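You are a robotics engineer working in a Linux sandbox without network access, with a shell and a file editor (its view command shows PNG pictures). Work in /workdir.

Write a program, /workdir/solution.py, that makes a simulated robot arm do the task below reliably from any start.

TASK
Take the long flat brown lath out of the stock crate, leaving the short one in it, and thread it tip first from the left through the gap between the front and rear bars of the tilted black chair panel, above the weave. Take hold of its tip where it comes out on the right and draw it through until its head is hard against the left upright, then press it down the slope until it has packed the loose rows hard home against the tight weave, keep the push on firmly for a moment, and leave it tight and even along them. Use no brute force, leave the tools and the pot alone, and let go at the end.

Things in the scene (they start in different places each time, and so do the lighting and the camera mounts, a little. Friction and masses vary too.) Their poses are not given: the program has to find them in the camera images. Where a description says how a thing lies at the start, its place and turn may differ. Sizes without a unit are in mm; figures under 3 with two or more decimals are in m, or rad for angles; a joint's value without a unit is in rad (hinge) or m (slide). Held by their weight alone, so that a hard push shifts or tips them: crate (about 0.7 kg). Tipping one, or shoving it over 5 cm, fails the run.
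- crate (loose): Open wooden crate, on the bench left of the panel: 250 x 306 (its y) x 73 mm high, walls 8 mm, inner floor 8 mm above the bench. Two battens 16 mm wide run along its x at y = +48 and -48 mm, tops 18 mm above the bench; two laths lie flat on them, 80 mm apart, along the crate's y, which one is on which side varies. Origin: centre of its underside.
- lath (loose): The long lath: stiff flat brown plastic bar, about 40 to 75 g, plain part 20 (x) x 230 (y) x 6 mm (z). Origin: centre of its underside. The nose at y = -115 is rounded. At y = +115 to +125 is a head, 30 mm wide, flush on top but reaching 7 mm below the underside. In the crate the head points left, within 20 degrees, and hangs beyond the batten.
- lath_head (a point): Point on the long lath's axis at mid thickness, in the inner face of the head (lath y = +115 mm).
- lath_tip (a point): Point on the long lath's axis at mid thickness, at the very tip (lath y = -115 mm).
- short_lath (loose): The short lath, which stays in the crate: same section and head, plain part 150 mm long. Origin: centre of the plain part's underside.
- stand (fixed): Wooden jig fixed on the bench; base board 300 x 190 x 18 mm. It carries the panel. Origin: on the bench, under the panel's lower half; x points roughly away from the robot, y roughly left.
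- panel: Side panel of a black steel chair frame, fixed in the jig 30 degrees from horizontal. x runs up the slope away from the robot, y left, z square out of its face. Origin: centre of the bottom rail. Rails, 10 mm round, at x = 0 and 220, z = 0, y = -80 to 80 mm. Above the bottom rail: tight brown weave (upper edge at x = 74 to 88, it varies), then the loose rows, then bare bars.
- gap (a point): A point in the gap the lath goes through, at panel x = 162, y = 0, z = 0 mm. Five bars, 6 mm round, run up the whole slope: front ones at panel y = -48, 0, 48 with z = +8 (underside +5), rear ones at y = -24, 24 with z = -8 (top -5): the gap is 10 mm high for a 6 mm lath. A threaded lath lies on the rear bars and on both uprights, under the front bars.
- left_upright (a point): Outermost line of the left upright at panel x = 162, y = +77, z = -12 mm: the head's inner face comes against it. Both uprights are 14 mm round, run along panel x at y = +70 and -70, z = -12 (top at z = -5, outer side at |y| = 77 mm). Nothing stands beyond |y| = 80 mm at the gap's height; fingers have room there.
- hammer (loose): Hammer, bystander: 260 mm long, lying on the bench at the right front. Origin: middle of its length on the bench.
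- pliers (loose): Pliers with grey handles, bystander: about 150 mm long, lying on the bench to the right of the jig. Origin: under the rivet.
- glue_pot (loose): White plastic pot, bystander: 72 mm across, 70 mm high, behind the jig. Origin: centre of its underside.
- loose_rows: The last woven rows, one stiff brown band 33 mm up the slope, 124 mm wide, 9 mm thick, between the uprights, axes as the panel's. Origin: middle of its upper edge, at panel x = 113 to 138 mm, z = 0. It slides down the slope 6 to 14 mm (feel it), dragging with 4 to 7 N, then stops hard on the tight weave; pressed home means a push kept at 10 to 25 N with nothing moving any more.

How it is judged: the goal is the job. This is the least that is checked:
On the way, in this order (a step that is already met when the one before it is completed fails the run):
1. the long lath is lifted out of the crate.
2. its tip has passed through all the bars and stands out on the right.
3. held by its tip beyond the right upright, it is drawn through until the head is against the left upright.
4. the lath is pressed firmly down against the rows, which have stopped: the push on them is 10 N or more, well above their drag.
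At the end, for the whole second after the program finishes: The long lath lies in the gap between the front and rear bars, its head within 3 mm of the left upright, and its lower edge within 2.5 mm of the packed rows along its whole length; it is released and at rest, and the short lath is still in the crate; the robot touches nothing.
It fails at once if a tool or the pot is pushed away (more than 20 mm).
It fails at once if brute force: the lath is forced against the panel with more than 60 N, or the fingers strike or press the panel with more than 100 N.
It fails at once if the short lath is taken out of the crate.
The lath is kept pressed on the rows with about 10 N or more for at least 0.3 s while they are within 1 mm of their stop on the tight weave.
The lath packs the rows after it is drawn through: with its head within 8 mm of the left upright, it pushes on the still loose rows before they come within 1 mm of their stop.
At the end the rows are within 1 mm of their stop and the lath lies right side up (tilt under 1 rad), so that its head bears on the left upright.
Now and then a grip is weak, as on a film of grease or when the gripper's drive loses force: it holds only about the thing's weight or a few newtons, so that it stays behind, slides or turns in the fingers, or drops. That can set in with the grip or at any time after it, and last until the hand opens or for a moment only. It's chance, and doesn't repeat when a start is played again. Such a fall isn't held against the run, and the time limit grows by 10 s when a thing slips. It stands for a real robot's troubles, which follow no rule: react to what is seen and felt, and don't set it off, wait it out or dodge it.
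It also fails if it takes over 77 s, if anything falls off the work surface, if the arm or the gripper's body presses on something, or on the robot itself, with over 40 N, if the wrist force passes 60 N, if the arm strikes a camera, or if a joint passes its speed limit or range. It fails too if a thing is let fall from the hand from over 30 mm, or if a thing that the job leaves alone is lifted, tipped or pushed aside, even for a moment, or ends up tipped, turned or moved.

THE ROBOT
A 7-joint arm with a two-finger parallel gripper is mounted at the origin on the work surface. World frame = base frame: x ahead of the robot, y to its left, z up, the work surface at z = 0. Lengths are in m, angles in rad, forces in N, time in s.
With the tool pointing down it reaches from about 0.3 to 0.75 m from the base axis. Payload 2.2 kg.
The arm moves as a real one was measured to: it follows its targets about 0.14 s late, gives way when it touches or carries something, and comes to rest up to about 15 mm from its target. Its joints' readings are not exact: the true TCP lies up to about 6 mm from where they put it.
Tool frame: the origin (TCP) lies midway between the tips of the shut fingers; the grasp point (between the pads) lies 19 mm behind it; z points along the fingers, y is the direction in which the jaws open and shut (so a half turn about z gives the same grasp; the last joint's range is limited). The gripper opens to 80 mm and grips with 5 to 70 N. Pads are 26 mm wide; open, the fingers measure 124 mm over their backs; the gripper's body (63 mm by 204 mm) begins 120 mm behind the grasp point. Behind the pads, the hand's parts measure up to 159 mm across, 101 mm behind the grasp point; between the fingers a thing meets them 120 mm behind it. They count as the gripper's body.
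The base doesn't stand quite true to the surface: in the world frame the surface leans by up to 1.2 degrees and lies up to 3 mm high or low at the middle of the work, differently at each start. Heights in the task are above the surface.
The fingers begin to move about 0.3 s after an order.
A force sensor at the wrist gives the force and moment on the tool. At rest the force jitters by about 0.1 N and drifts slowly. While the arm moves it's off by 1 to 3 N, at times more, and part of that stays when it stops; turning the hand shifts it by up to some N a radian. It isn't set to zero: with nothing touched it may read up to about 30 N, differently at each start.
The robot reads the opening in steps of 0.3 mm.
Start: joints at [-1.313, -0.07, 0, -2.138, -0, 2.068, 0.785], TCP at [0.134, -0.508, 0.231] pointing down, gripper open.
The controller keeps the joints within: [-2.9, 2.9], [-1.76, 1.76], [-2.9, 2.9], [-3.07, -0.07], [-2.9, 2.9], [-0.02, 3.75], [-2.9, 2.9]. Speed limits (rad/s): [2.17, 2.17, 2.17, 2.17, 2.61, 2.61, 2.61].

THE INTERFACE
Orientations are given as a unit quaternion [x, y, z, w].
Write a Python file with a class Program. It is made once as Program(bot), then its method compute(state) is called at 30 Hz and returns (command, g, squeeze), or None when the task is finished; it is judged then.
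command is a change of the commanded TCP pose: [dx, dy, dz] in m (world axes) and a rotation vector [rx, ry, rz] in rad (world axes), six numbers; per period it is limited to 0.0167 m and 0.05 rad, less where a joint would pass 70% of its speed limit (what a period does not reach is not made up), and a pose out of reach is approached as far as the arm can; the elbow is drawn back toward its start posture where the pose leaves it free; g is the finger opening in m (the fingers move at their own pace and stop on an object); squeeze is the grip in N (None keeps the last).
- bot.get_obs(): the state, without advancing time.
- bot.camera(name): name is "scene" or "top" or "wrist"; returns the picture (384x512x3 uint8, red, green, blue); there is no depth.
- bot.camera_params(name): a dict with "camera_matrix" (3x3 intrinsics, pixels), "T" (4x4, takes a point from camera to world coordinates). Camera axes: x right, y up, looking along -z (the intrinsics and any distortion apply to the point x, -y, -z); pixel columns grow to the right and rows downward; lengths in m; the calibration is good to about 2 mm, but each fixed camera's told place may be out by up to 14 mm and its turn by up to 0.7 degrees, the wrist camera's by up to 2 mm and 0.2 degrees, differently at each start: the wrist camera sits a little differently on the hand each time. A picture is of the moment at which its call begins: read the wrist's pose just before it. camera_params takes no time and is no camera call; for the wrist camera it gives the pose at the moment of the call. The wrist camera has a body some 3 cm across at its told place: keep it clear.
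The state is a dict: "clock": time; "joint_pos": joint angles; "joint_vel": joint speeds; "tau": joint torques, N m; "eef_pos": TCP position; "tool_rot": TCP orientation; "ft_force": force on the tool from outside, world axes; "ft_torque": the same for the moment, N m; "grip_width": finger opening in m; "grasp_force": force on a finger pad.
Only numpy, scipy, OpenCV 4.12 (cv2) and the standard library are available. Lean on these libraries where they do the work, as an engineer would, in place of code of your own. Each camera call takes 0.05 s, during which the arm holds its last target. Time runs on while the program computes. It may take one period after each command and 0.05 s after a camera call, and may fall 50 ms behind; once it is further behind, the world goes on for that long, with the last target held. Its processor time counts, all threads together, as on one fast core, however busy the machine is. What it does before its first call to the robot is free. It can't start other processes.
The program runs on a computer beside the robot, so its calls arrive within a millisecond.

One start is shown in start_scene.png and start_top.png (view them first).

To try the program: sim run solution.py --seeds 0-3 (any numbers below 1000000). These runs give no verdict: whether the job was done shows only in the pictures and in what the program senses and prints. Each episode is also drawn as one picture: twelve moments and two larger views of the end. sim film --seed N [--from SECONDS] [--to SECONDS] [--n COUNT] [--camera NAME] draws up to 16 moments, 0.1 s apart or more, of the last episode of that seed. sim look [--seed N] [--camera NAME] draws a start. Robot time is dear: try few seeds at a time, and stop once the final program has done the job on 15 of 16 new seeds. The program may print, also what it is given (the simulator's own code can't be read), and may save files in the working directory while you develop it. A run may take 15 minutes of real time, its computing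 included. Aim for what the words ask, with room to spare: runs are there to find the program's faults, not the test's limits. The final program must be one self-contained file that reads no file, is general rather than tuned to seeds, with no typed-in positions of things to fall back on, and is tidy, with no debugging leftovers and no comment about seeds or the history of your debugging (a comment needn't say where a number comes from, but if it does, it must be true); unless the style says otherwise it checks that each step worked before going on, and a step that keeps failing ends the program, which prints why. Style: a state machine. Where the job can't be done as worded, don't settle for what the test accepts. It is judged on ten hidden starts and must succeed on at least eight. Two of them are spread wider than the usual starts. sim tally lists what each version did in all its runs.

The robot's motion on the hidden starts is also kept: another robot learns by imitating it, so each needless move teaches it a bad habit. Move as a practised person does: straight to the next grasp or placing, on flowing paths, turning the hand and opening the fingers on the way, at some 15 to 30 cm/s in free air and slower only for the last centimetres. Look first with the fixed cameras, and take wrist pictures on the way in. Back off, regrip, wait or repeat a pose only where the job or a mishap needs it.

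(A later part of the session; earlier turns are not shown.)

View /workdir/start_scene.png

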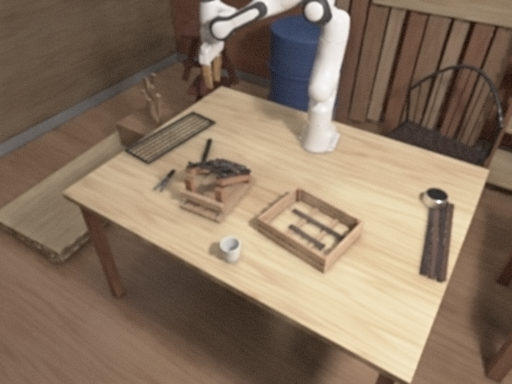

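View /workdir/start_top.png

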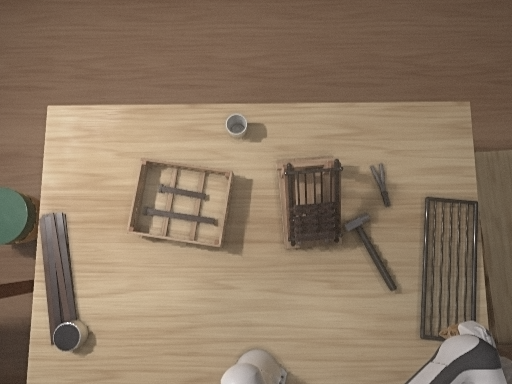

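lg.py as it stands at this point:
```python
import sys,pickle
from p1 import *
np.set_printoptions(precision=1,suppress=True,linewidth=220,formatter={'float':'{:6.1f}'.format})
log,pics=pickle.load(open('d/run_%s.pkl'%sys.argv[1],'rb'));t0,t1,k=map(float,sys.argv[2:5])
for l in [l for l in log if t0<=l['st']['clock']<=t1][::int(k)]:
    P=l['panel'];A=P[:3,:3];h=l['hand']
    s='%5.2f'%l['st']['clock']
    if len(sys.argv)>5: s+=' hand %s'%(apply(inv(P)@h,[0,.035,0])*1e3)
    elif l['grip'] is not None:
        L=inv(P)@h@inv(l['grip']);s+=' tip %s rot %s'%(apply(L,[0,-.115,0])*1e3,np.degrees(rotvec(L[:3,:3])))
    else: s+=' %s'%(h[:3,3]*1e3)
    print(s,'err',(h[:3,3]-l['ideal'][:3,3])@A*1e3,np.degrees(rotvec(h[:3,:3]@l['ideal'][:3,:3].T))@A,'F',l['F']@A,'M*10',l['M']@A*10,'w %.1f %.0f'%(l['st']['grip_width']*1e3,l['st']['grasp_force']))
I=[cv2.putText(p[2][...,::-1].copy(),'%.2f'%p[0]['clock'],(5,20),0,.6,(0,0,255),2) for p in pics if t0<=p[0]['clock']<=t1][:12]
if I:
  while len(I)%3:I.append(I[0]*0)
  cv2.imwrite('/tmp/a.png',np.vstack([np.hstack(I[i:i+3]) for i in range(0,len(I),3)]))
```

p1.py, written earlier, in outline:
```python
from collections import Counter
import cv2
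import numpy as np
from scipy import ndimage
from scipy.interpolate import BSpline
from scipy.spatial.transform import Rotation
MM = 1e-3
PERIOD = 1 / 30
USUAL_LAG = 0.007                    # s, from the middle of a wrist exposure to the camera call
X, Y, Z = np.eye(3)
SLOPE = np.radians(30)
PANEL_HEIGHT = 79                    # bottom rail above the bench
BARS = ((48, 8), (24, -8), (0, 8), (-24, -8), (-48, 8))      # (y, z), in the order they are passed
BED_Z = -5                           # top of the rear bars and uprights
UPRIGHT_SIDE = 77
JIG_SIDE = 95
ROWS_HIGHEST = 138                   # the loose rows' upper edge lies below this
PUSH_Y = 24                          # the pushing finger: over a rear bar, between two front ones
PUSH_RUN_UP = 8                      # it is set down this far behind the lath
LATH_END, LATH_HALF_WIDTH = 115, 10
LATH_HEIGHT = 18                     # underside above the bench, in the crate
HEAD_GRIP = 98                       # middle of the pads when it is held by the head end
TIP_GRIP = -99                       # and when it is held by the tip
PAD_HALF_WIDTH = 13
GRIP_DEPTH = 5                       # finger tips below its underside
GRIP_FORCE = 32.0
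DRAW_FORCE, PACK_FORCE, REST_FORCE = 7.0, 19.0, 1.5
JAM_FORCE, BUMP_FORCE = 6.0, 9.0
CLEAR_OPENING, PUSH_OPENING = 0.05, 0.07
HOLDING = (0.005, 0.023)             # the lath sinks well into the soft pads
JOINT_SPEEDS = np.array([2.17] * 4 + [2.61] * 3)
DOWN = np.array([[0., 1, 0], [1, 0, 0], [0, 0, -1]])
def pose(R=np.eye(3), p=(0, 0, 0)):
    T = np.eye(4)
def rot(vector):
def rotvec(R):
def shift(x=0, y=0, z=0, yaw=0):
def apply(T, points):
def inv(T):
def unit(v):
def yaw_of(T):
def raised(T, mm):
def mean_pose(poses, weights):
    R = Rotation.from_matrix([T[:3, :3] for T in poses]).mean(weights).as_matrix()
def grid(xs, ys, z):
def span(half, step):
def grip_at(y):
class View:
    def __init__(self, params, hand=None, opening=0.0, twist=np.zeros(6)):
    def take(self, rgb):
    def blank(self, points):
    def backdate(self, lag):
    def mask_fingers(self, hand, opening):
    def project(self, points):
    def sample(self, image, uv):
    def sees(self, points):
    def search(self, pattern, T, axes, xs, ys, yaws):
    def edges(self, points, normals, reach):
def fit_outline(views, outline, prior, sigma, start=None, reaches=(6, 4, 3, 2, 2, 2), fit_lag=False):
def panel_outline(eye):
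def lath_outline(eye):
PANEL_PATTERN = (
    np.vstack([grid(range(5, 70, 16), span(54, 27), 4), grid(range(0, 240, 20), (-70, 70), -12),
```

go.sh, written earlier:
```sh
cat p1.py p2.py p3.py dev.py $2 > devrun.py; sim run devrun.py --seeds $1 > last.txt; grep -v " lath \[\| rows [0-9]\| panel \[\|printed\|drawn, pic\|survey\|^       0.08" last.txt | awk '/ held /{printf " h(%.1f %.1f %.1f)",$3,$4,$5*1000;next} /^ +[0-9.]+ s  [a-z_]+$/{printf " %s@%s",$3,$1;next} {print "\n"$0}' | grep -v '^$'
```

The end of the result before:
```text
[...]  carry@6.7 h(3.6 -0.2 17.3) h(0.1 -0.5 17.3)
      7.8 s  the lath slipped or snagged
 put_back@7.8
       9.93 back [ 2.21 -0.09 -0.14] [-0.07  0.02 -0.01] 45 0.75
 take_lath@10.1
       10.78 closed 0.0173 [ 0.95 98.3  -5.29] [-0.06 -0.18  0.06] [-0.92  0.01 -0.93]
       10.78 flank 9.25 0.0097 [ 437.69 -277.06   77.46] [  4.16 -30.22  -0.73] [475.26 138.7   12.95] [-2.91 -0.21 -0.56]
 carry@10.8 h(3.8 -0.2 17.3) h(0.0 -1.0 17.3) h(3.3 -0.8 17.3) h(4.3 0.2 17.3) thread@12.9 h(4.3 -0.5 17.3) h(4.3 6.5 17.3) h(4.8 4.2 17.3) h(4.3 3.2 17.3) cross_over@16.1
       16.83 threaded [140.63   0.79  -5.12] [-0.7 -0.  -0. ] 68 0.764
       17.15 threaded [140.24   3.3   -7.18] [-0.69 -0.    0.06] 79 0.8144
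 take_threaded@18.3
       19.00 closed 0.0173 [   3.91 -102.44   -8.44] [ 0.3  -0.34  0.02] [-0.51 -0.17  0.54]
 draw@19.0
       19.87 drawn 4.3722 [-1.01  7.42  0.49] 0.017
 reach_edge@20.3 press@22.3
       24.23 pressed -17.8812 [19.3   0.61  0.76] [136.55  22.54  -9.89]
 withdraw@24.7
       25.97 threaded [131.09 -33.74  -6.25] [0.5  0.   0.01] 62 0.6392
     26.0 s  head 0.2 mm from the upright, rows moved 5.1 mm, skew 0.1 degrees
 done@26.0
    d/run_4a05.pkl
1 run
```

```bash
cd /workdir && python3 build.py && awk 'length>118{print FNR": "length}' solution.py; grep -c "dbg" solution.py; cat > c.sh <<'EOF'
sim run solution.py --seeds $1 > g_$1.txt; grep -v "printed" g_$1.txt | awk '/^ +[0-9.]+ s  [a-z_]+$/{printf " %s@%s",$3,$1;next} {print "\n"$0}' | grep -v '^$'
EOF
sh c.sh 300-303
```

```text
0
seed 300: ran (23.62 s)
  peaks (forces smoothed over 0.04 s; joint_speed as a share of its limit): {'wrist_N': 19.58, 'joint_speed': 0.6}
 survey@0.0 reach_lath@0.1 take_lath@5.6 carry@6.3 thread@8.5 cross_over@11.6 take_threaded@14.1 draw@14.8 reach_edge@16.3 press@18.3 withdraw@21.0
     22.3 s  head 0.7 mm from the upright, rows moved 6.3 mm, skew 0.0 degrees
 done@22.3
seed 301: ran (23.72 s)
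  peaks (forces smoothed over 0.04 s; joint_speed as a share of its limit): {'wrist_N': 19.97, 'joint_speed': 0.53}
 survey@0.0 reach_lath@0.1 take_lath@6.2 carry@6.9 thread@9.2 cross_over@12.4 take_threaded@14.6 draw@15.3 reach_edge@16.7 press@18.7 withdraw@21.1
     22.4 s  head -0.1 mm from the upright, rows moved 8.5 mm, skew 0.0 degrees
 done@22.4
seed 302: ran (24.05 s)
  peaks (forces smoothed over 0.04 s; joint_speed as a share of its limit): {'wrist_N': 20.54, 'joint_speed': 0.46}
 survey@0.0 reach_lath@0.1 take_lath@5.9 carry@6.7 thread@8.8 cross_over@11.9 take_threaded@14.1 draw@14.8 reach_edge@16.5 press@18.5 withdraw@21.4
     22.7 s  head -0.3 mm from the upright, rows moved 10.4 mm, skew 0.0 degrees
 done@22.7
seed 303: ran (23.85 s)
  peaks (forces smoothed over 0.04 s; joint_speed as a share of its limit): {'wrist_N': 19.15, 'joint_speed': 0.5}
 survey@0.0 reach_lath@0.1 take_lath@5.7 carry@6.5 thread@8.5 cross_over@11.7 take_threaded@13.9 draw@14.7 reach_edge@16.4 press@18.3 withdraw@21.2
     22.5 s  head -0.2 mm from the upright, rows moved 6.4 mm, skew 0.0 degrees
 done@22.5
seed 300 drawn, picture: /workdir/pics/film_65_300.png
seed 301 drawn, picture: /workdir/pics/film_65_301.png
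seed 302 drawn, picture: /workdir/pics/film_65_302.png
seed 303 drawn, picture: /workdir/pics/film_65_303.png
4 run
```

```bash
cd /workdir && sh c.sh 304-309
```

```text
seed 304: ran (23.75 s)
  peaks (forces smoothed over 0.04 s; joint_speed as a share of its limit): {'wrist_N': 20.08, 'joint_speed': 0.37}
 survey@0.0 reach_lath@0.1 take_lath@5.8 carry@6.5 thread@8.6 cross_over@11.8 take_threaded@14.0 draw@14.7 reach_edge@16.3 press@18.3 withdraw@21.1
     22.4 s  head -0.4 mm from the upright, rows moved 10.1 mm, skew 0.0 degrees
 done@22.4
seed 305: ran (14.62 s)
  peaks (forces smoothed over 0.04 s; joint_speed as a share of its limit): {'wrist_N': 11.04, 'joint_speed': 0.42}
 survey@0.0 reach_lath@0.1 take_lath@5.7 carry@6.5 thread@8.5 back_off@10.2
     10.2 s  the tip stopped at y = -41 mm, the lath slid 7 mm
 thread@10.6 back_off@10.9
     10.9 s  the tip stopped at y = -29 mm, the lath slid 0 mm
 thread@11.3 back_off@11.6
     11.6 s  the tip stopped at y = -17 mm, the lath slid 1 mm
 thread@12.0 back_off@12.4
     12.4 s  the tip stopped at y = -11 mm, the lath slid 0 mm
 thread@12.8 back_off@12.9
     12.9 s  the tip stopped at y = 5 mm, the lath slid 0 mm
     13.3 s  giving up: thread keeps failing
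seed 306: ran (23.62 s)
  peaks (forces smoothed over 0.04 s; joint_speed as a share of its limit): {'wrist_N': 19.51, 'joint_speed': 0.59}
 survey@0.0 reach_lath@0.1 take_lath@6.0 carry@6.7 thread@8.9 cross_over@12.1 take_threaded@14.4 draw@15.1 reach_edge@16.5 press@18.5 withdraw@21.0
     22.3 s  head 0.6 mm from the upright, rows moved 7.4 mm, skew 0.0 degrees
 done@22.3
seed 307: ran (23.48 s)
  peaks (forces smoothed over 0.04 s; joint_speed as a share of its limit): {'wrist_N': 20.41, 'joint_speed': 0.36}
 survey@0.0 reach_lath@0.1 take_lath@5.8 carry@6.6 thread@8.6 cross_over@11.8 take_threaded@14.0 draw@14.7 reach_edge@16.2 press@18.2 withdraw@20.9
     22.1 s  head 0.6 mm from the upright, rows moved 10.2 mm, skew 0.0 degrees
 done@22.1
seed 308: ran (23.82 s)
  peaks (forces smoothed over 0.04 s; joint_speed as a share of its limit): {'wrist_N': 20.05, 'joint_speed': 0.44}
 survey@0.0 reach_lath@0.1 take_lath@5.8 carry@6.6 thread@8.6 cross_over@11.8 take_threaded@14.0 draw@14.7 reach_edge@16.4 press@18.3 withdraw@21.2
     22.5 s  head -0.3 mm from the upright, rows moved 10.9 mm, skew 0.0 degrees
 done@22.5
seed 309: ran (23.67 s)
  peaks (forces smoothed over 0.04 s; joint_speed as a share of its limit): {'wrist_N': 20.3, 'joint_speed': 0.37}
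 survey@0.0 reach_lath@0.1 take_lath@6.0 carry@6.7 thread@8.8 cross_over@12.0 take_threaded@14.2 draw@14.9 reach_edge@16.4 press@18.4 withdraw@21.1
     22.3 s  head 0.1 mm from the upright, rows moved 10.9 mm, skew 0.1 degrees
 done@22.3
seed 304 drawn, picture: /workdir/pics/film_71_304.png
seed 305 drawn, picture: /workdir/pics/film_71_305.png
seed 306 drawn, picture: /workdir/pics/film_71_306.png
seed 307 drawn, picture: /workdir/pics/film_71_307.png
seed 308 drawn, picture: /workdir/pics/film_71_308.png
seed 309 drawn, picture: /workdir/pics/film_71_309.png
6 run
```

```bash
cd /workdir && sim film --seed 305 --from 8 --to 13.4 --n 16 --camera wrist; sim film --seed 305 --from 8 --to 13.4 --n 12 --camera top
```

View /workdir/pics/film_71_305.png

```text
picture: /workdir/pics/part_6_305.png
picture: /workdir/pics/part_7_305.png
```

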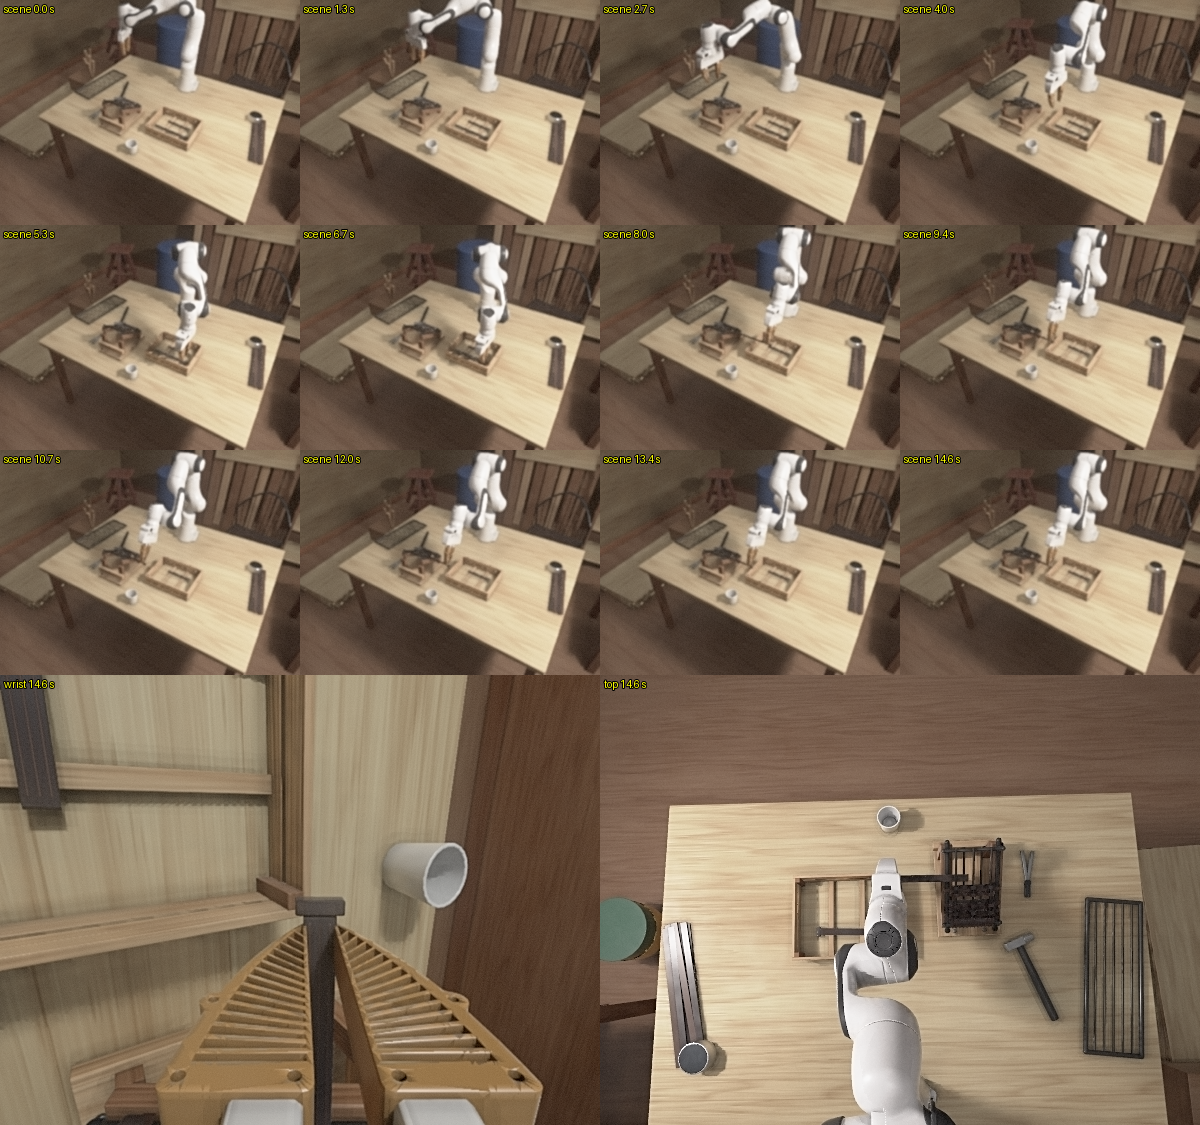

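View /workdir/pics/part_6_305.png

```bash
cd /workdir && sh go.sh 305
```

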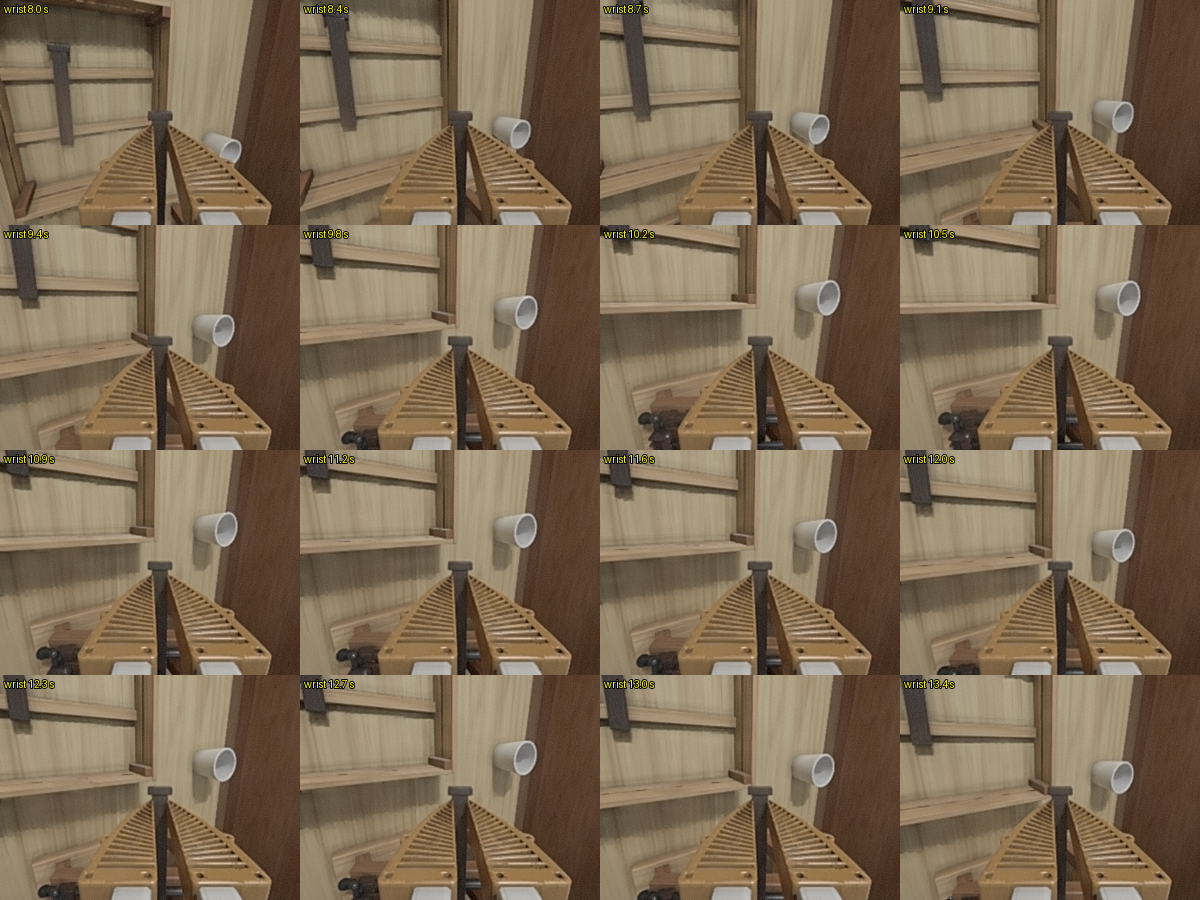

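```text
seed 305: ran (14.62 s)
  peaks (forces smoothed over 0.04 s; joint_speed as a share of its limit): {'wrist_N': 11.04, 'joint_speed': 0.42}
 reach_lath@0.1 take_lath@5.7
       6.45 closed 0.0173 [ 0.51 98.21 -7.78] [-0.3   0.01 -0.07] [ 0.15 -0.06 -0.81]
       6.45 flank 11.0 0.0008 [ 486.21 -215.03   71.52] [  0.11 -29.6    0.99] [560.46 148.34  27.41] [-1.18  0.47  0.85]
 carry@6.5 h(5.2 0.0 17.3) h(5.2 -0.8 17.3) h(5.7 -1.5 17.3) h(5.7 0.2 17.3) thread@8.5 h(6.2 0.5 17.3) h(6.7 4.8 17.3) back_off@10.2 h(6.7 1.8 17.3)
     10.2 s  the tip stopped at y = -41 mm, the lath slid 7 mm
 thread@10.6 back_off@10.9 h(0.5 2.5 17.3)
     10.9 s  the tip stopped at y = -29 mm, the lath slid 0 mm
 thread@11.3 back_off@11.6 h(1.0 4.8 17.3)
     11.6 s  the tip stopped at y = -17 mm, the lath slid 1 mm
 thread@12.0 back_off@12.4 h(0.5 4.8 17.3)
     12.4 s  the tip stopped at y = -11 mm, the lath slid 0 mm
 thread@12.8 back_off@12.9 h(0.0 0.0 17.3)
     12.9 s  the tip stopped at y = 5 mm, the lath slid 0 mm
     13.3 s  giving up: thread keeps failing
    d/run_f961.pkl
1 run
```

```bash
cd /workdir && grep " lath \[\| panel \[\| rows " last.txt; python3 lg.py f961 8.2 13.4 3 | cut -c1-150; python3 lg.py f961 3.0 6.6 300 >/dev/null
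```

View /tmp/a.png

```text
       2.72 panel [ 485.68 -216.4    71.38] [ -0.29 -29.64   0.89] 199 0.9005
       2.72 rows 119.0
       3.03 panel [ 486.87 -215.29   71.67] [  0.09 -29.63   1.11] 185 0.9391
       3.03 rows 119.5
       4.22 panel [ 485.61 -216.46   71.56] [ -0.28 -29.6    0.98] 199 0.9005
       4.22 panel [ 486.88 -215.25   71.64] [  0.07 -29.64   1.18] 185 0.9391
       4.22 lath [560.68 147.65  18.64] [-1.11  0.4   0.92] 90 0.9278 0.006
       4.53 lath [560.31 148.16  27.08] [-1.15  0.4   0.89] 171 0.9243 0.0023
       4.85 lath [560.33 148.08  27.67] [-1.15  0.41  0.88] 264 0.9362 0.002
       5.17 lath [560.46 148.34  27.41] [-1.18  0.47  0.85] 335 0.9079 0.0008
       6.45 panel [ 486.03 -215.25   71.47] [  0.12 -29.6    0.92] 199 0.9005
       6.45 panel [ 486.42 -214.78   71.58] [  0.09 -29.59   1.07] 183 0.9289
 8.22 tip [ 134.6  117.9   12.8] rot [   0.2    1.9    0.1] err [  -0.3    0.5    1.7] [   0.0   -0.3    0.2] F [   0.3    0.6   -0.9] M*10 [   2.8   
 8.32 tip [ 132.3  104.5   10.6] rot [   0.2    0.9   -0.4] err [  -2.2   -2.3    1.3] [  -0.1   -0.1   -0.4] F [  -0.1   -0.3   -1.4] M*10 [  -1.1   
 8.42 tip [ 131.3   95.1    9.6] rot [   0.2    0.3   -0.8] err [  -2.8   -2.5    2.4] [  -0.2   -0.0   -0.7] F [  -0.2   -0.6   -1.4] M*10 [  -2.5   
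 8.57 tip [ 136.4   87.9    9.3] rot [   0.3   -0.4   -0.1] err [  -0.6   -0.1    5.2] [  -0.3   -0.3   -0.1] F [   0.3    1.1    0.6] M*10 [   2.5   
 8.67 tip [ 136.5   82.1    5.9] rot [   0.6   -0.3   -0.1] err [  -0.4   -0.0    5.2] [  -0.0   -0.2   -0.1] F [   0.3    1.1    0.8] M*10 [   3.5   
 8.77 tip [ 136.8   73.8    1.4] rot [   0.7   -0.2    0.1] err [  -0.8   -1.2    3.5] [  -0.0   -0.1    0.1] F [   0.7    0.7    0.6] M*10 [   7.2   
 8.87 tip [ 135.7   66.2   -3.4] rot [   0.8   -0.1   -0.0] err [  -1.5   -0.7    1.5] [  -0.0   -0.1   -0.0] F [   0.2    1.3    1.0] M*10 [   1.6   
 8.97 tip [ 135.4   58.6   -6.6] rot [   0.9    0.0   -0.0] err [  -1.8    0.5    0.3] [   0.1    0.0   -0.0] F [  -0.0    1.8    1.1] M*10 [  -0.3   
 9.07 tip [ 136.4   49.7   -7.4] rot [   0.9    0.0    0.0] err [  -0.9    0.6    0.1] [   0.1    0.0    0.0] F [   0.3    1.6    1.5] M*10 [   3.2   
 9.17 tip [ 137.4   40.2   -7.0] rot [   0.8   -0.0   -0.0] err [   0.2    0.1    0.1] [   0.1   -0.0   -0.0] F [   0.2    1.5    1.6] M*10 [   1.8   
 9.32 tip [ 138.2   27.2   -6.8] rot [   0.7   -0.1    0.0] err [   0.8    0.3   -0.1] [   0.1   -0.1    0.0] F [   0.0    1.2    1.7] M*10 [   0.4   
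 9.42 tip [ 137.9   20.1   -6.8] rot [   0.7   -0.1   -0.1] err [   0.9    1.3   -0.1] [   0.1   -0.1   -0.1] F [   0.5    2.0    1.5] M*10 [   4.8   
 9.52 tip [ 138.0   11.0   -6.6] rot [   0.7   -0.1    0.0] err [   0.6    1.0   -0.1] [   0.2   -0.1    0.0] F [   0.1    2.1    1.8] M*10 [   1.0   
 9.62 tip [ 137.7    0.6   -5.7] rot [   0.5   -0.1    0.0] err [   0.3   -0.3    0.0] [   0.0   -0.1    0.0] F [   0.9    1.6    1.7] M*10 [   8.7   
 9.72 tip [ 136.8   -8.8   -4.9] rot [   0.3   -0.2   -0.0] err [  -0.3   -0.7    0.2] [  -0.1   -0.2   -0.0] F [   0.8    1.3    1.9] M*10 [   7.9   
 9.82 tip [ 136.1  -17.4   -4.3] rot [   0.2   -0.2    0.0] err [  -1.2   -0.2    0.4] [  -0.1   -0.2    0.0] F [   0.5    1.5    2.0] M*10 [   5.1   
 9.97 tip [ 135.5  -29.9   -3.1] rot [   0.0   -0.1    0.1] err [  -2.0   -0.0    0.9] [  -0.2   -0.1    0.1] F [  -0.0    1.8    1.7] M*10 [  -0.3   
10.07 tip [ 135.5  -37.6   -2.9] rot [   0.1   -0.1   -0.0] err [  -1.7    0.7    1.5] [  -0.1   -0.1   -0.0] F [  -0.0    1.9    1.8] M*10 [  -0.3   
10.17 tip [ 136.8  -46.9   -2.7] rot [   0.1   -0.0    0.1] err [  -0.6    0.3    1.7] [  -0.0   -0.0    0.1] F [   0.5    3.5    3.9] M*10 [   5.0   
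10.32 tip [ 137.7  -41.3   -5.2] rot [   0.9    0.3    0.2] err [   0.1   -0.1    0.2] [   0.4    0.1    0.1] F [  -1.3    7.2    7.7] M*10 [ -13.4   
10.42 tip [ 138.3  -40.8   -5.3] rot [   0.9    0.4    0.4] err [   0.1   -1.5    0.4] [   0.4    0.2    0.2] F [  -2.6    2.3    7.9] M*10 [ -25.9   
10.52 tip [ 137.5  -40.7   -4.4] rot [   0.6    0.4    0.1] err [   0.1   -5.9    0.8] [   0.0    0.3    0.0] F [  -3.0   -1.1    7.5] M*10 [ -29.9  -
10.62 tip [ 138.1  -38.3   -3.9] rot [   0.4    0.0   -0.1] err [   1.3   -8.5    1.2] [  -0.3   -0.0   -0.1] F [   0.0    0.0    0.0] M*10 [   0.0   
10.72 tip [ 140.1  -30.0   -6.8] rot [   0.7   -0.1    0.3] err [   1.7   -2.2   -0.2] [  -0.1   -0.1    0.3] F [   0.6    1.4   -1.2] M*10 [   6.0   
10.82 tip [ 139.1  -28.8   -7.5] rot [   0.8   -0.2    0.0] err [   1.3    1.7   -0.6] [  -0.1   -0.1    0.0] F [   1.7    3.4   -0.2] M*10 [  16.7   
10.97 tip [ 139.3  -29.9   -8.3] rot [   1.1   -0.3    0.1] err [  -0.2   -1.0    0.1] [   0.2   -0.1    0.2] F [   1.4    6.4   -0.3] M*10 [  14.5   
11.07 tip [ 139.7  -29.9   -8.1] rot [   1.0   -0.3    0.2] err [   0.1   -2.8    0.1] [  -0.0   -0.1    0.2] F [   0.7    1.3   -0.1] M*10 [   6.9   
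11.17 tip [ 139.0  -28.0   -8.1] rot [   1.0   -0.2   -0.2] err [   0.5   -5.4   -0.1] [  -0.3   -0.1   -0.2] F [   1.4   -0.7   -0.8] M*10 [  13.9   
11.27 tip [ 140.0  -22.7   -9.3] rot [   1.3   -0.2    0.0] err [   0.7   -5.0   -0.5] [  -0.4   -0.2    0.0] F [   0.0    0.0    0.0] M*10 [   0.0   
11.37 tip [ 141.2  -16.8  -10.5] rot [   1.6   -0.2    0.3] err [   0.9   -1.3   -0.8] [  -0.3   -0.2    0.3] F [  -0.2    1.5   -0.6] M*10 [  -2.4   
11.47 tip [ 141.2  -15.8  -10.9] rot [   1.6   -0.2    0.3] err [   0.5    2.3   -0.9] [  -0.1   -0.2    0.3] F [   0.1    3.1   -0.7] M*10 [   0.6   
11.57 tip [ 140.3  -16.3  -11.1] rot [   1.7   -0.1    0.2] err [  -0.3    8.1   -1.1] [   0.2   -0.1    0.2] F [   0.6    5.9   -0.6] M*10 [   6.3   
11.72 tip [ 138.7  -23.0  -10.1] rot [   1.5    0.1   -0.3] err [   0.4   -6.4    0.4] [  -0.1    0.1   -0.4] F [   0.6    5.2   -0.4] M*10 [   5.9   
11.82 tip [ 140.3  -20.4  -10.0] rot [   1.5    0.2   -0.1] err [   0.7   -6.6    0.1] [  -0.0    0.2   -0.1] F [  -0.7   -0.3   -0.2] M*10 [  -7.1   
11.92 tip [ 141.8   -8.4  -10.2] rot [   1.4    0.3   -0.1] err [   1.7    0.5   -0.6] [   0.2    0.3   -0.1] F [   0.4    1.0   -0.9] M*10 [   3.6   
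12.02 tip [ 142.3    3.8  -11.3] rot [   1.6    0.1    0.0] err [   1.3    8.3   -1.4] [   0.6    0.1   -0.0] F [   0.0    0.6   -0.3] M*10 [   0.5   
12.12 tip [ 142.1    4.5  -10.9] rot [   1.4    0.1    0.2] err [  -0.1    8.5   -1.9] [   0.6    0.1    0.2] F [  -0.5    2.4   -0.3] M*10 [  -5.1   
12.22 tip [ 141.7   -1.6   -9.1] rot [   0.9    0.1    0.1] err [  -0.3    6.4   -1.9] [   0.3    0.1    0.1] F [  -0.6    3.7    0.2] M*10 [  -5.6   
12.32 tip [ 140.2   -7.3   -7.9] rot [   0.6    0.1   -0.2] err [  -0.7    8.1   -1.8] [   0.3    0.1   -0.2] F [  -0.2    4.7    0.5] M*10 [  -1.6   
12.47 tip [ 140.4  -16.2   -6.8] rot [   0.4    0.1    0.0] err [  -0.6   -5.8    0.1] [  -0.1   -0.0    0.2] F [  -0.3    7.5    1.3] M*10 [  -2.7   
12.57 tip [ 141.3  -17.2   -6.2] rot [   0.2    0.1    0.2] err [  -0.7   -8.6   -0.0] [  -0.2   -0.0    0.4] F [  -1.9    1.5    1.9] M*10 [ -18.8   
12.67 tip [ 140.6  -17.1   -3.8] rot [  -0.5    0.2   -0.2] err [  -0.7  -13.0   -0.5] [  -0.6    0.2   -0.1] F [  -2.0   -4.1    1.9] M*10 [ -19.9  -
12.77 tip [ 141.0  -13.6   -2.3] rot [  -0.8    0.1   -0.6] err [   0.3  -14.4   -0.9] [  -0.7    0.1   -0.5] F [   0.0    0.0    0.0] M*10 [   0.0   
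12.87 tip [ 142.6   -1.6   -4.4] rot [  -0.4    0.1   -0.2] err [   0.2   -4.4   -1.6] [  -0.1    0.1   -0.2] F [   0.2    3.6   -1.1] M*10 [   2.4   
13.02 tip [ 144.6    5.6   -5.7] rot [  -0.0    0.1    0.3] err [  -0.0    0.8   -0.0] [   0.1    0.0    0.1] F [   0.5    6.5   -1.3] M*10 [   5.2   
13.12 tip [ 145.6    6.8   -5.2] rot [  -0.2    0.1    0.5] err [  -0.0    0.3   -0.3] [   0.1    0.0    0.3] F [   0.4    5.0   -1.9] M*10 [   3.8   
13.22 tip [ 145.3   13.6   -3.8] rot [  -0.6    0.1    0.4] err [  -0.3    2.7   -0.9] [   0.0    0.1    0.3] F [  -0.0    5.6   -2.2] M*10 [  -0.1   
13.32 tip [ 144.0   20.8   -3.2] rot [  -0.8    0.1    0.1] err [  -1.1    5.1   -1.6] [   0.2    0.1    0.0] F [   0.2    6.8   -2.4] M*10 [   2.0
```

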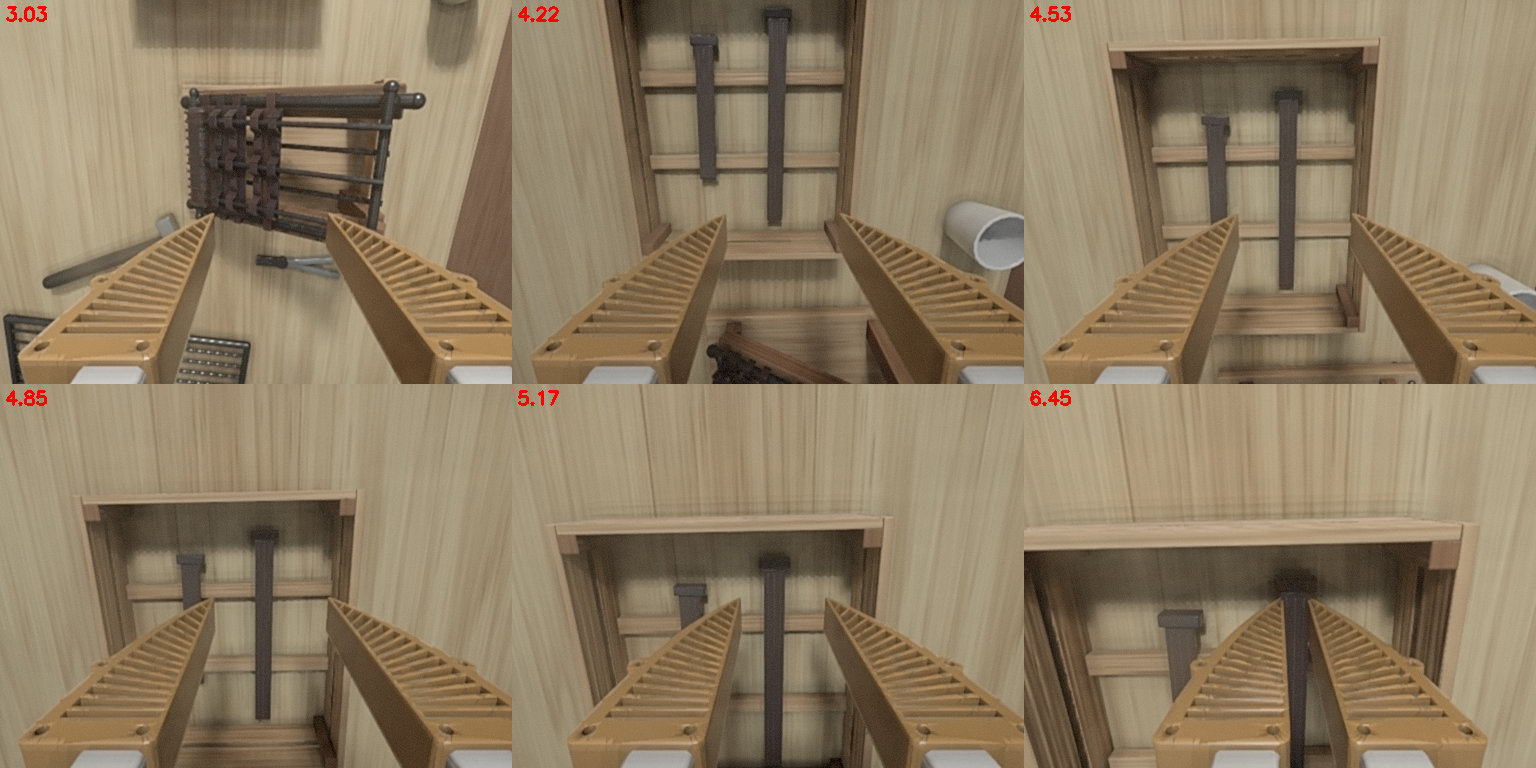

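```bash
cd /workdir && cat > th.py <<'EOF'
import pickle,glob,os
from p1 import *
np.set_printoptions(precision=1,suppress=True,linewidth=200)
def H(o): return pose(Rotation.from_quat(o['tool_rot']).as_matrix(),o['eef_pos'])
def head(eye):
    p,n=lath_outline(eye); return p,n
for f in sorted(glob.glob('d/run_*.pkl'),key=os.path.getmtime)[-24:]:
    log,pics=pickle.load(open(f,'rb'))
    G=[l for l in log if l['grip'] is not None]
    if not G: continue
    g=G[2]; t0=g['st']['clock']; grip=g['grip']; P=G[8]['panel']
    lath=g['hand']@inv(grip); bench=P@pose(rot(Y*SLOPE))
    dz=apply(inv(bench),lath[:3,3]+lath[:3,1]*.098)[2]/MM+61
    out=[]
    for o,p,im,n in pics:
        if t0+.8<o['clock']<t0+2.2 and n=='wrist':
            v=View(p).take(im); T0=H(o)@inv(grip)
            # head width and far edge, on the modelled top plane
            xs=np.arange(-22,22,.1);ys=np.arange(105,140,.1)
            pr=np.median(v.sample(v.wood,v.project(apply(T0,np.stack([grid([x],ys,6) for x in(-5,0,5)]))))[0],0)
            k=np.argmax(np.gradient(cv2.GaussianBlur(pr[None],(0,0),2)[0])); ye=ys[k]
            pr=np.median(v.sample(v.wood,v.project(apply(T0,np.stack([grid(xs,[ye-d],6) for d in(2,3,4)]))))[0],0)
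            gr=np.gradient(cv2.GaussianBlur(pr[None],(0,0),2)[0]); w=xs[220+gr[220:].argmax()]-xs[gr[:220].argmin()]
            out.append((ye,w))
    eye=apply(inv(T0),v.eye)/MM
    Fz=[(l['F']@P[:3,:3])[2] for l in G if l['st']['clock']<t0+5 and -40<apply(inv(P)@l['hand']@inv(l['grip']),[0,-.115,0])[1]/MM<0]
    print(f[6:10],'dz %.1f'%dz,'grip',grip[:3,3]/MM,'eye',eye,'Fz %.1f'%(np.mean(Fz) if Fz else np.nan),np.array(out).T.tolist().__repr__()[:0],np.array(out).T[0],np.array(out).T[1])
EOF
python3 th.py
```

```text
cfcb dz 4.9 grip [ 0.  98.8 -7.6] eye [-10.5 176.8 178.3] Fz 0.2  [130.3 127. ] [26.9 29.5]
18ad dz 4.8 grip [ 0.  98.6 -7.8] eye [-10.5 176.5 178.1] Fz 0.4  [130.8 130.1] [28.3 28.4]
5ae4 dz 4.5 grip [ 0.  98.6 -7.8] eye [-10.5 176.5 178.1] Fz 0.5  [130.9 130.1] [28.2 28.3]
03c7 dz 5.8 grip [ 0.  98.5 -8.1] eye [-10.5 176.7 177.7] Fz 0.2  [126.2 128.2 128.2] [28.5 28.2 28.2]
9e7a dz 8.4 grip [ 0.  98.5 -7.7] eye [-10.5 176.4 178.1] Fz 0.6  [126.9 130.7] [28.3 19.3]
8c5e dz 6.6 grip [ 0.  98.2 -7.7] eye [-10.5 176.1 178.2] Fz -0.6  [128.3 128.4] [28.3 28.2]
Traceback (most recent call last):
  File "/workdir/th.py", line 27, in <module>
    print(f[6:10],'dz %.1f'%dz,'grip',grip[:3,3]/MM,'eye',eye,'Fz %.1f'%(np.mean(Fz) if Fz else np.nan),np.array(out).T.tolist().__repr__()[:0],np.array(out).T[0],np.array(out).T[1])
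                                                                                                                                                ~~~~~~~~~~~~~~~^^^
IndexError: index 0 is out of bounds for axis 0 with size 0
```

```bash
cd /workdir && sed -i 's/^    eye=apply/    if not out: continue\n    eye=apply/; s/\[-24:\]/[-30:]/' th.py && python3 th.py
```

```text
e5f3 dz 2.2 grip [ 0.  97.9 -5. ] eye [-10.5 175.9 180.8] Fz nan  [128.3] [28.7]
29f5 dz 5.1 grip [ 0.  98.3 -8.1] eye [-10.5 176.2 177.7] Fz -0.3  [129.9 130. ] [32.6 33.9]
e31a dz 3.3 grip [ 0.  98.3 -7.9] eye [-10.5 176.2 177.9] Fz 0.1  [129.2 128.6] [28.6 28.7]
4754 dz 6.2 grip [ 0.  98.5 -8.1] eye [-10.5 176.7 177.7] Fz 0.6  [124.2 128.1 128.2] [28.9 27.8 28.5]
cfcb dz 4.9 grip [ 0.  98.8 -7.6] eye [-10.5 176.8 178.3] Fz 0.2  [130.3 127. ] [26.9 29.5]
18ad dz 4.8 grip [ 0.  98.6 -7.8] eye [-10.5 176.5 178.1] Fz 0.4  [130.8 130.1] [28.3 28.4]
5ae4 dz 4.5 grip [ 0.  98.6 -7.8] eye [-10.5 176.5 178.1] Fz 0.5  [130.9 130.1] [28.2 28.3]
03c7 dz 5.8 grip [ 0.  98.5 -8.1] eye [-10.5 176.7 177.7] Fz 0.2  [126.2 128.2 128.2] [28.5 28.2 28.2]
9e7a dz 8.4 grip [ 0.  98.5 -7.7] eye [-10.5 176.4 178.1] Fz 0.6  [126.9 130.7] [28.3 19.3]
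8c5e dz 6.6 grip [ 0.  98.2 -7.7] eye [-10.5 176.1 178.2] Fz -0.6  [128.3 128.4] [28.3 28.2]
e3ff dz 5.4 grip [ 0.  98.1 -8.1] eye [-10.5 176.6 177.6] Fz 0.1  [128.8 128.9 128.5] [28.2 28.4 28.3]
f3c7 dz 5.1 grip [ 0.  98.2 -8.4] eye [-10.5 176.2 177.5] Fz 0.6  [125.9 126. ] [28.5 28.1]
ac72 dz 4.2 grip [ 0.  99.2 -8.1] eye [-10.5 177.6 177.6] Fz 0.3  [121.2 124.8 124.8] [28.9 28.8 28.3]
4465 dz 3.2 grip [ 0.  98.6 -7.9] eye [-10.5 176.8 177.8] Fz -0.0  [136.3 130.3 129.8] [17.6 28.1 28.2]
8d20 dz 3.5 grip [ 0.  98.9 -7.5] eye [-10.5 176.9 178.3] Fz 0.0  [135.  129.5 129.7] [21.5 28.9 28.8]
0757 dz 7.7 grip [ 0.  98.7 -8.3] eye [-10.5 176.7 177.5] Fz 0.3  [128.2 128.2 126.4] [28.8 28.8 29.3]
2227 dz 5.5 grip [ 0.  98.3 -8.3] eye [-10.5 176.3 177.5] Fz nan  [126.1] [29.4]
9bf5 dz 3.2 grip [ 0.  98.7 -8.1] eye [-10.5 176.7 177.7] Fz nan  [130.9] [27.4]
9c71 dz 7.8 grip [ 0.  98.7 -8.1] eye [-10.5 177.  177.6] Fz nan  [139.4 124.3] [19.6 28.7]
8634 dz 4.5 grip [ 0.  98.4 -8.4] eye [-10.5 176.7 177.3] Fz -0.3  [123.1 123.4 124.1] [35.1 23.  29.3]
16aa dz 4.1 grip [ 0.  98.6 -7.8] eye [-10.5 176.7 178. ] Fz 0.0  [126.3 126.3 126.2] [29.  29.4 29.3]
44e7 dz 1.0 grip [ 0.  98.9 -7.8] eye [-10.5 176.9 178. ] Fz nan  [129.  129.2 129.2] [29.6 29.4 28.9]
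5344 dz 6.6 grip [ 0.  98.3 -7.7] eye [-10.5 176.3 178.1] Fz 1.1  [126.5 126.6 126.5] [29.1 28.7 28.3]
5211 dz 2.7 grip [ 0.  98.4 -7.8] eye [-10.5 176.5 178. ] Fz -0.3  [130.6 130.6] [34.8 28.6]
5951 dz 2.4 grip [ 0.  98.6 -8.1] eye [-10.5 176.7 177.7] Fz nan  [131.6] [35.2]
4a05 dz 2.5 grip [ 0.  98.6 -8.2] eye [-10.5 176.7 177.6] Fz nan  [131.6] [35.5]
f961 dz 12.9 grip [ 0.  98.2 -7.8] eye [-10.5 176.3 178. ] Fz 0.4  [130.5 130.5 130.4] [27.6 27.4 27.6]
```

```bash
cd /workdir && cat > tz.py <<'EOF'
import pickle,glob,os
exec(open('p1.py').read()); exec(open('p2.py').read())
np.set_printoptions(precision=1,suppress=True,linewidth=200)
rows=[];seen=set()
for f in sorted(glob.glob('d/run_*.pkl'),key=os.path.getmtime)[-26:]:
    log,pics=pickle.load(open(f,'rb'))
    G=[l for l in log if l['grip'] is not None]
    if not G: continue
    g=G[0]; t0=g['st']['clock']; P=G[8]['panel']; L=g['hand']@inv(g['grip'])
    key=tuple((P[:2,3]*100).round())
    if key in seen or t0>8.5: continue
    seen.add(key)
    ts=np.array([l['st']['clock'] for l in log]); V=[]
    for o,p,im,n in pics:
        if n=='wrist' and o['clock']<t0-.5:
            k=np.argmin(abs(ts-o['clock'])); h=Arm.hand_of(o)
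            if apply(inv(L),h[:3,3])[1]<-.08: continue
            v=View(p,h,o['grip_width'],Arm.between(log[k-1]['hand'],log[k]['hand'])/(ts[k]-ts[k-1])).take(im).backdate(USUAL_LAG); v.blank(apply(P,PANEL_HULL)); V.append(v)
    bench=P@pose(rot(Y*SLOPE)); x,y,_=apply(inv(bench),L[:3,3])/MM
    flat=bench@shift(x,y,-61,yaw_of(L)-yaw_of(P)); r=[]
    for s in (4,1,.5,.3,.01):
        for v in V: v.backdate(USUAL_LAG)
        T=flat
        for _ in range(2): T,m,sh=fit_outline(V,lath_outline,flat,(.02,.02,s*MM,.003,.003,.1),T,fit_lag=True)
        r.append(((inv(flat)@T)[2,3]/MM,(inv(flat)@T)[1,3]/MM,V[0].lag*1e3,sh*100))
    r=np.array(r); print(f[6:10],len(V),'z',r[:,0],'y',r[:,1],'lag',r[:,2],'sh',r[:,3].round()); rows.append(r[:,0])
print(np.mean(rows,0),np.std(rows,0))
EOF
python3 tz.py
```

```text
4754 4 z [4.1 3.4 1.5 0.5 0. ] y [-2.4 -2.5 -3.6 -4.3 -4.6] lag [ 8.6  8.5  9.8 10.5 10.7] sh [93. 93. 90. 89. 89.]
30a8 4 z [3.4 3.  1.8 0.7 0. ] y [-1.  -1.1 -1.4 -1.8 -2. ] lag [3.9 4.1 4.3 4.  3.1] sh [93. 93. 93. 91. 90.]
cfcb 4 z [ 9.8 -0.5 -0.1 -0.  -0. ] y [6.1 3.7 3.8 3.9 3.9] lag [0. 0. 0. 0. 0.] sh [79. 85. 85. 85. 85.]
18ad 4 z [1.9 1.5 0.6 0.2 0. ] y [-1.8 -2.  -2.2 -2.3 -2.4] lag [8.9 9.  8.7 8.3 7.8] sh [88. 87. 87. 85. 84.]
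9e7a 4 z [ 8.3  6.2 -0.1 -0.  -0. ] y [ 0.9  0.4 -0.9 -1.  -1. ] lag [0. 0. 0. 0. 0.] sh [84. 83. 81. 82. 82.]
8c5e 4 z [3.1 2.6 1.4 0.5 0. ] y [-3.2 -3.4 -3.7 -4.2 -4.4] lag [13.4 14.  15.  15.6 16. ] sh [90. 90. 90. 88. 86.]
87fc 4 z [5.2 3.8 1.4 0.4 0. ] y [-2.  -2.5 -3.9 -4.6 -5. ] lag [6.8 7.  7.5 7.8 7.9] sh [94. 93. 89. 91. 90.]
e3ff 4 z [2.8 2.  1.1 0.3 0. ] y [-3.1 -3.3 -3.6 -3.7 -3.8] lag [12.8 13.  12.9 12.  11.2] sh [96. 96. 93. 93. 91.]
f3c7 4 z [2.4 1.7 0.7 0.3 0. ] y [-0.7 -0.9 -1.2 -1.3 -1.4] lag [3.5 3.5 3.  2.8 2.7] sh [81. 82. 83. 83. 84.]
4465 4 z [1.4 1.  0.3 0.1 0. ] y [-0.1 -0.3 -0.5 -0.6 -0.6] lag [8.1 8.1 8.  7.8 7.8] sh [78. 78. 79. 79. 79.]
0757 4 z [5.8 2.8 0.7 0.2 0. ] y [-0.1 -2.1 -3.7 -4.1 -4.2] lag [16.7 17.8 18.5 18.3 18.2] sh [84. 83. 83. 84. 84.]
9bf5 4 z [1.6 1.  0.4 0.2 0. ] y [-0.  -0.2 -0.5 -0.6 -0.7] lag [10.7 10.5 10.8 10.8 10.8] sh [81. 80. 80. 79. 79.]
9c71 4 z [6.5 3.  0.3 0.2 0. ] y [-0.1 -1.5 -3.3 -3.7 -4.4] lag [17.3 17.6 18.5 19.  20.1] sh [79. 79. 74. 74. 74.]
8634 4 z [ 2.9 -0.2 -0.  -0.   0. ] y [-0.2 -1.  -1.  -0.9 -1. ] lag [0. 0. 0. 0. 0.] sh [80. 80. 79. 79. 80.]
16aa 4 z [2.9 0.8 0.2 0.1 0. ] y [-0.1 -1.  -1.1 -1.1 -1.1] lag [0. 0. 0. 0. 0.] sh [77. 79. 78. 78. 78.]
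44e7 4 z [-0.5 -0.2 -0.1 -0.  -0. ] y [-0.1  0.   0.1  0.1  0.1] lag [11.7 11.8 11.8 11.8 11.8] sh [93. 93. 93. 93. 93.]
5344 4 z [5.2 2.4 0.9 0.2 0. ] y [ 0.2 -1.4 -1.9 -1.8 -1.7] lag [0. 0. 0. 0. 0.] sh [79. 82. 81. 79. 79.]
5211 4 z [1.8 1.3 0.6 0.2 0. ] y [-0.1 -0.2 -0.4 -0.5 -0.5] lag [14.8 14.8 14.6 14.5 14.4] sh [87. 88. 88. 86. 86.]
5951 4 z [1.2 0.9 0.5 0.2 0. ] y [ 0.  -0.  -0.1 -0.1 -0.1] lag [9.1 9.  8.9 8.8 8.6] sh [81. 81. 80. 79. 81.]
f961 4 z [4.4 3.4 1.2 0.3 0. ] y [-0.   0.1  0.  -0.  -0.7] lag [2.  1.7 1.  0.8 1.1] sh [92. 91. 88. 85. 86.]
[3.7 2.  0.7 0.2 0. ] [2.4 1.6 0.6 0.2 0. ]
```

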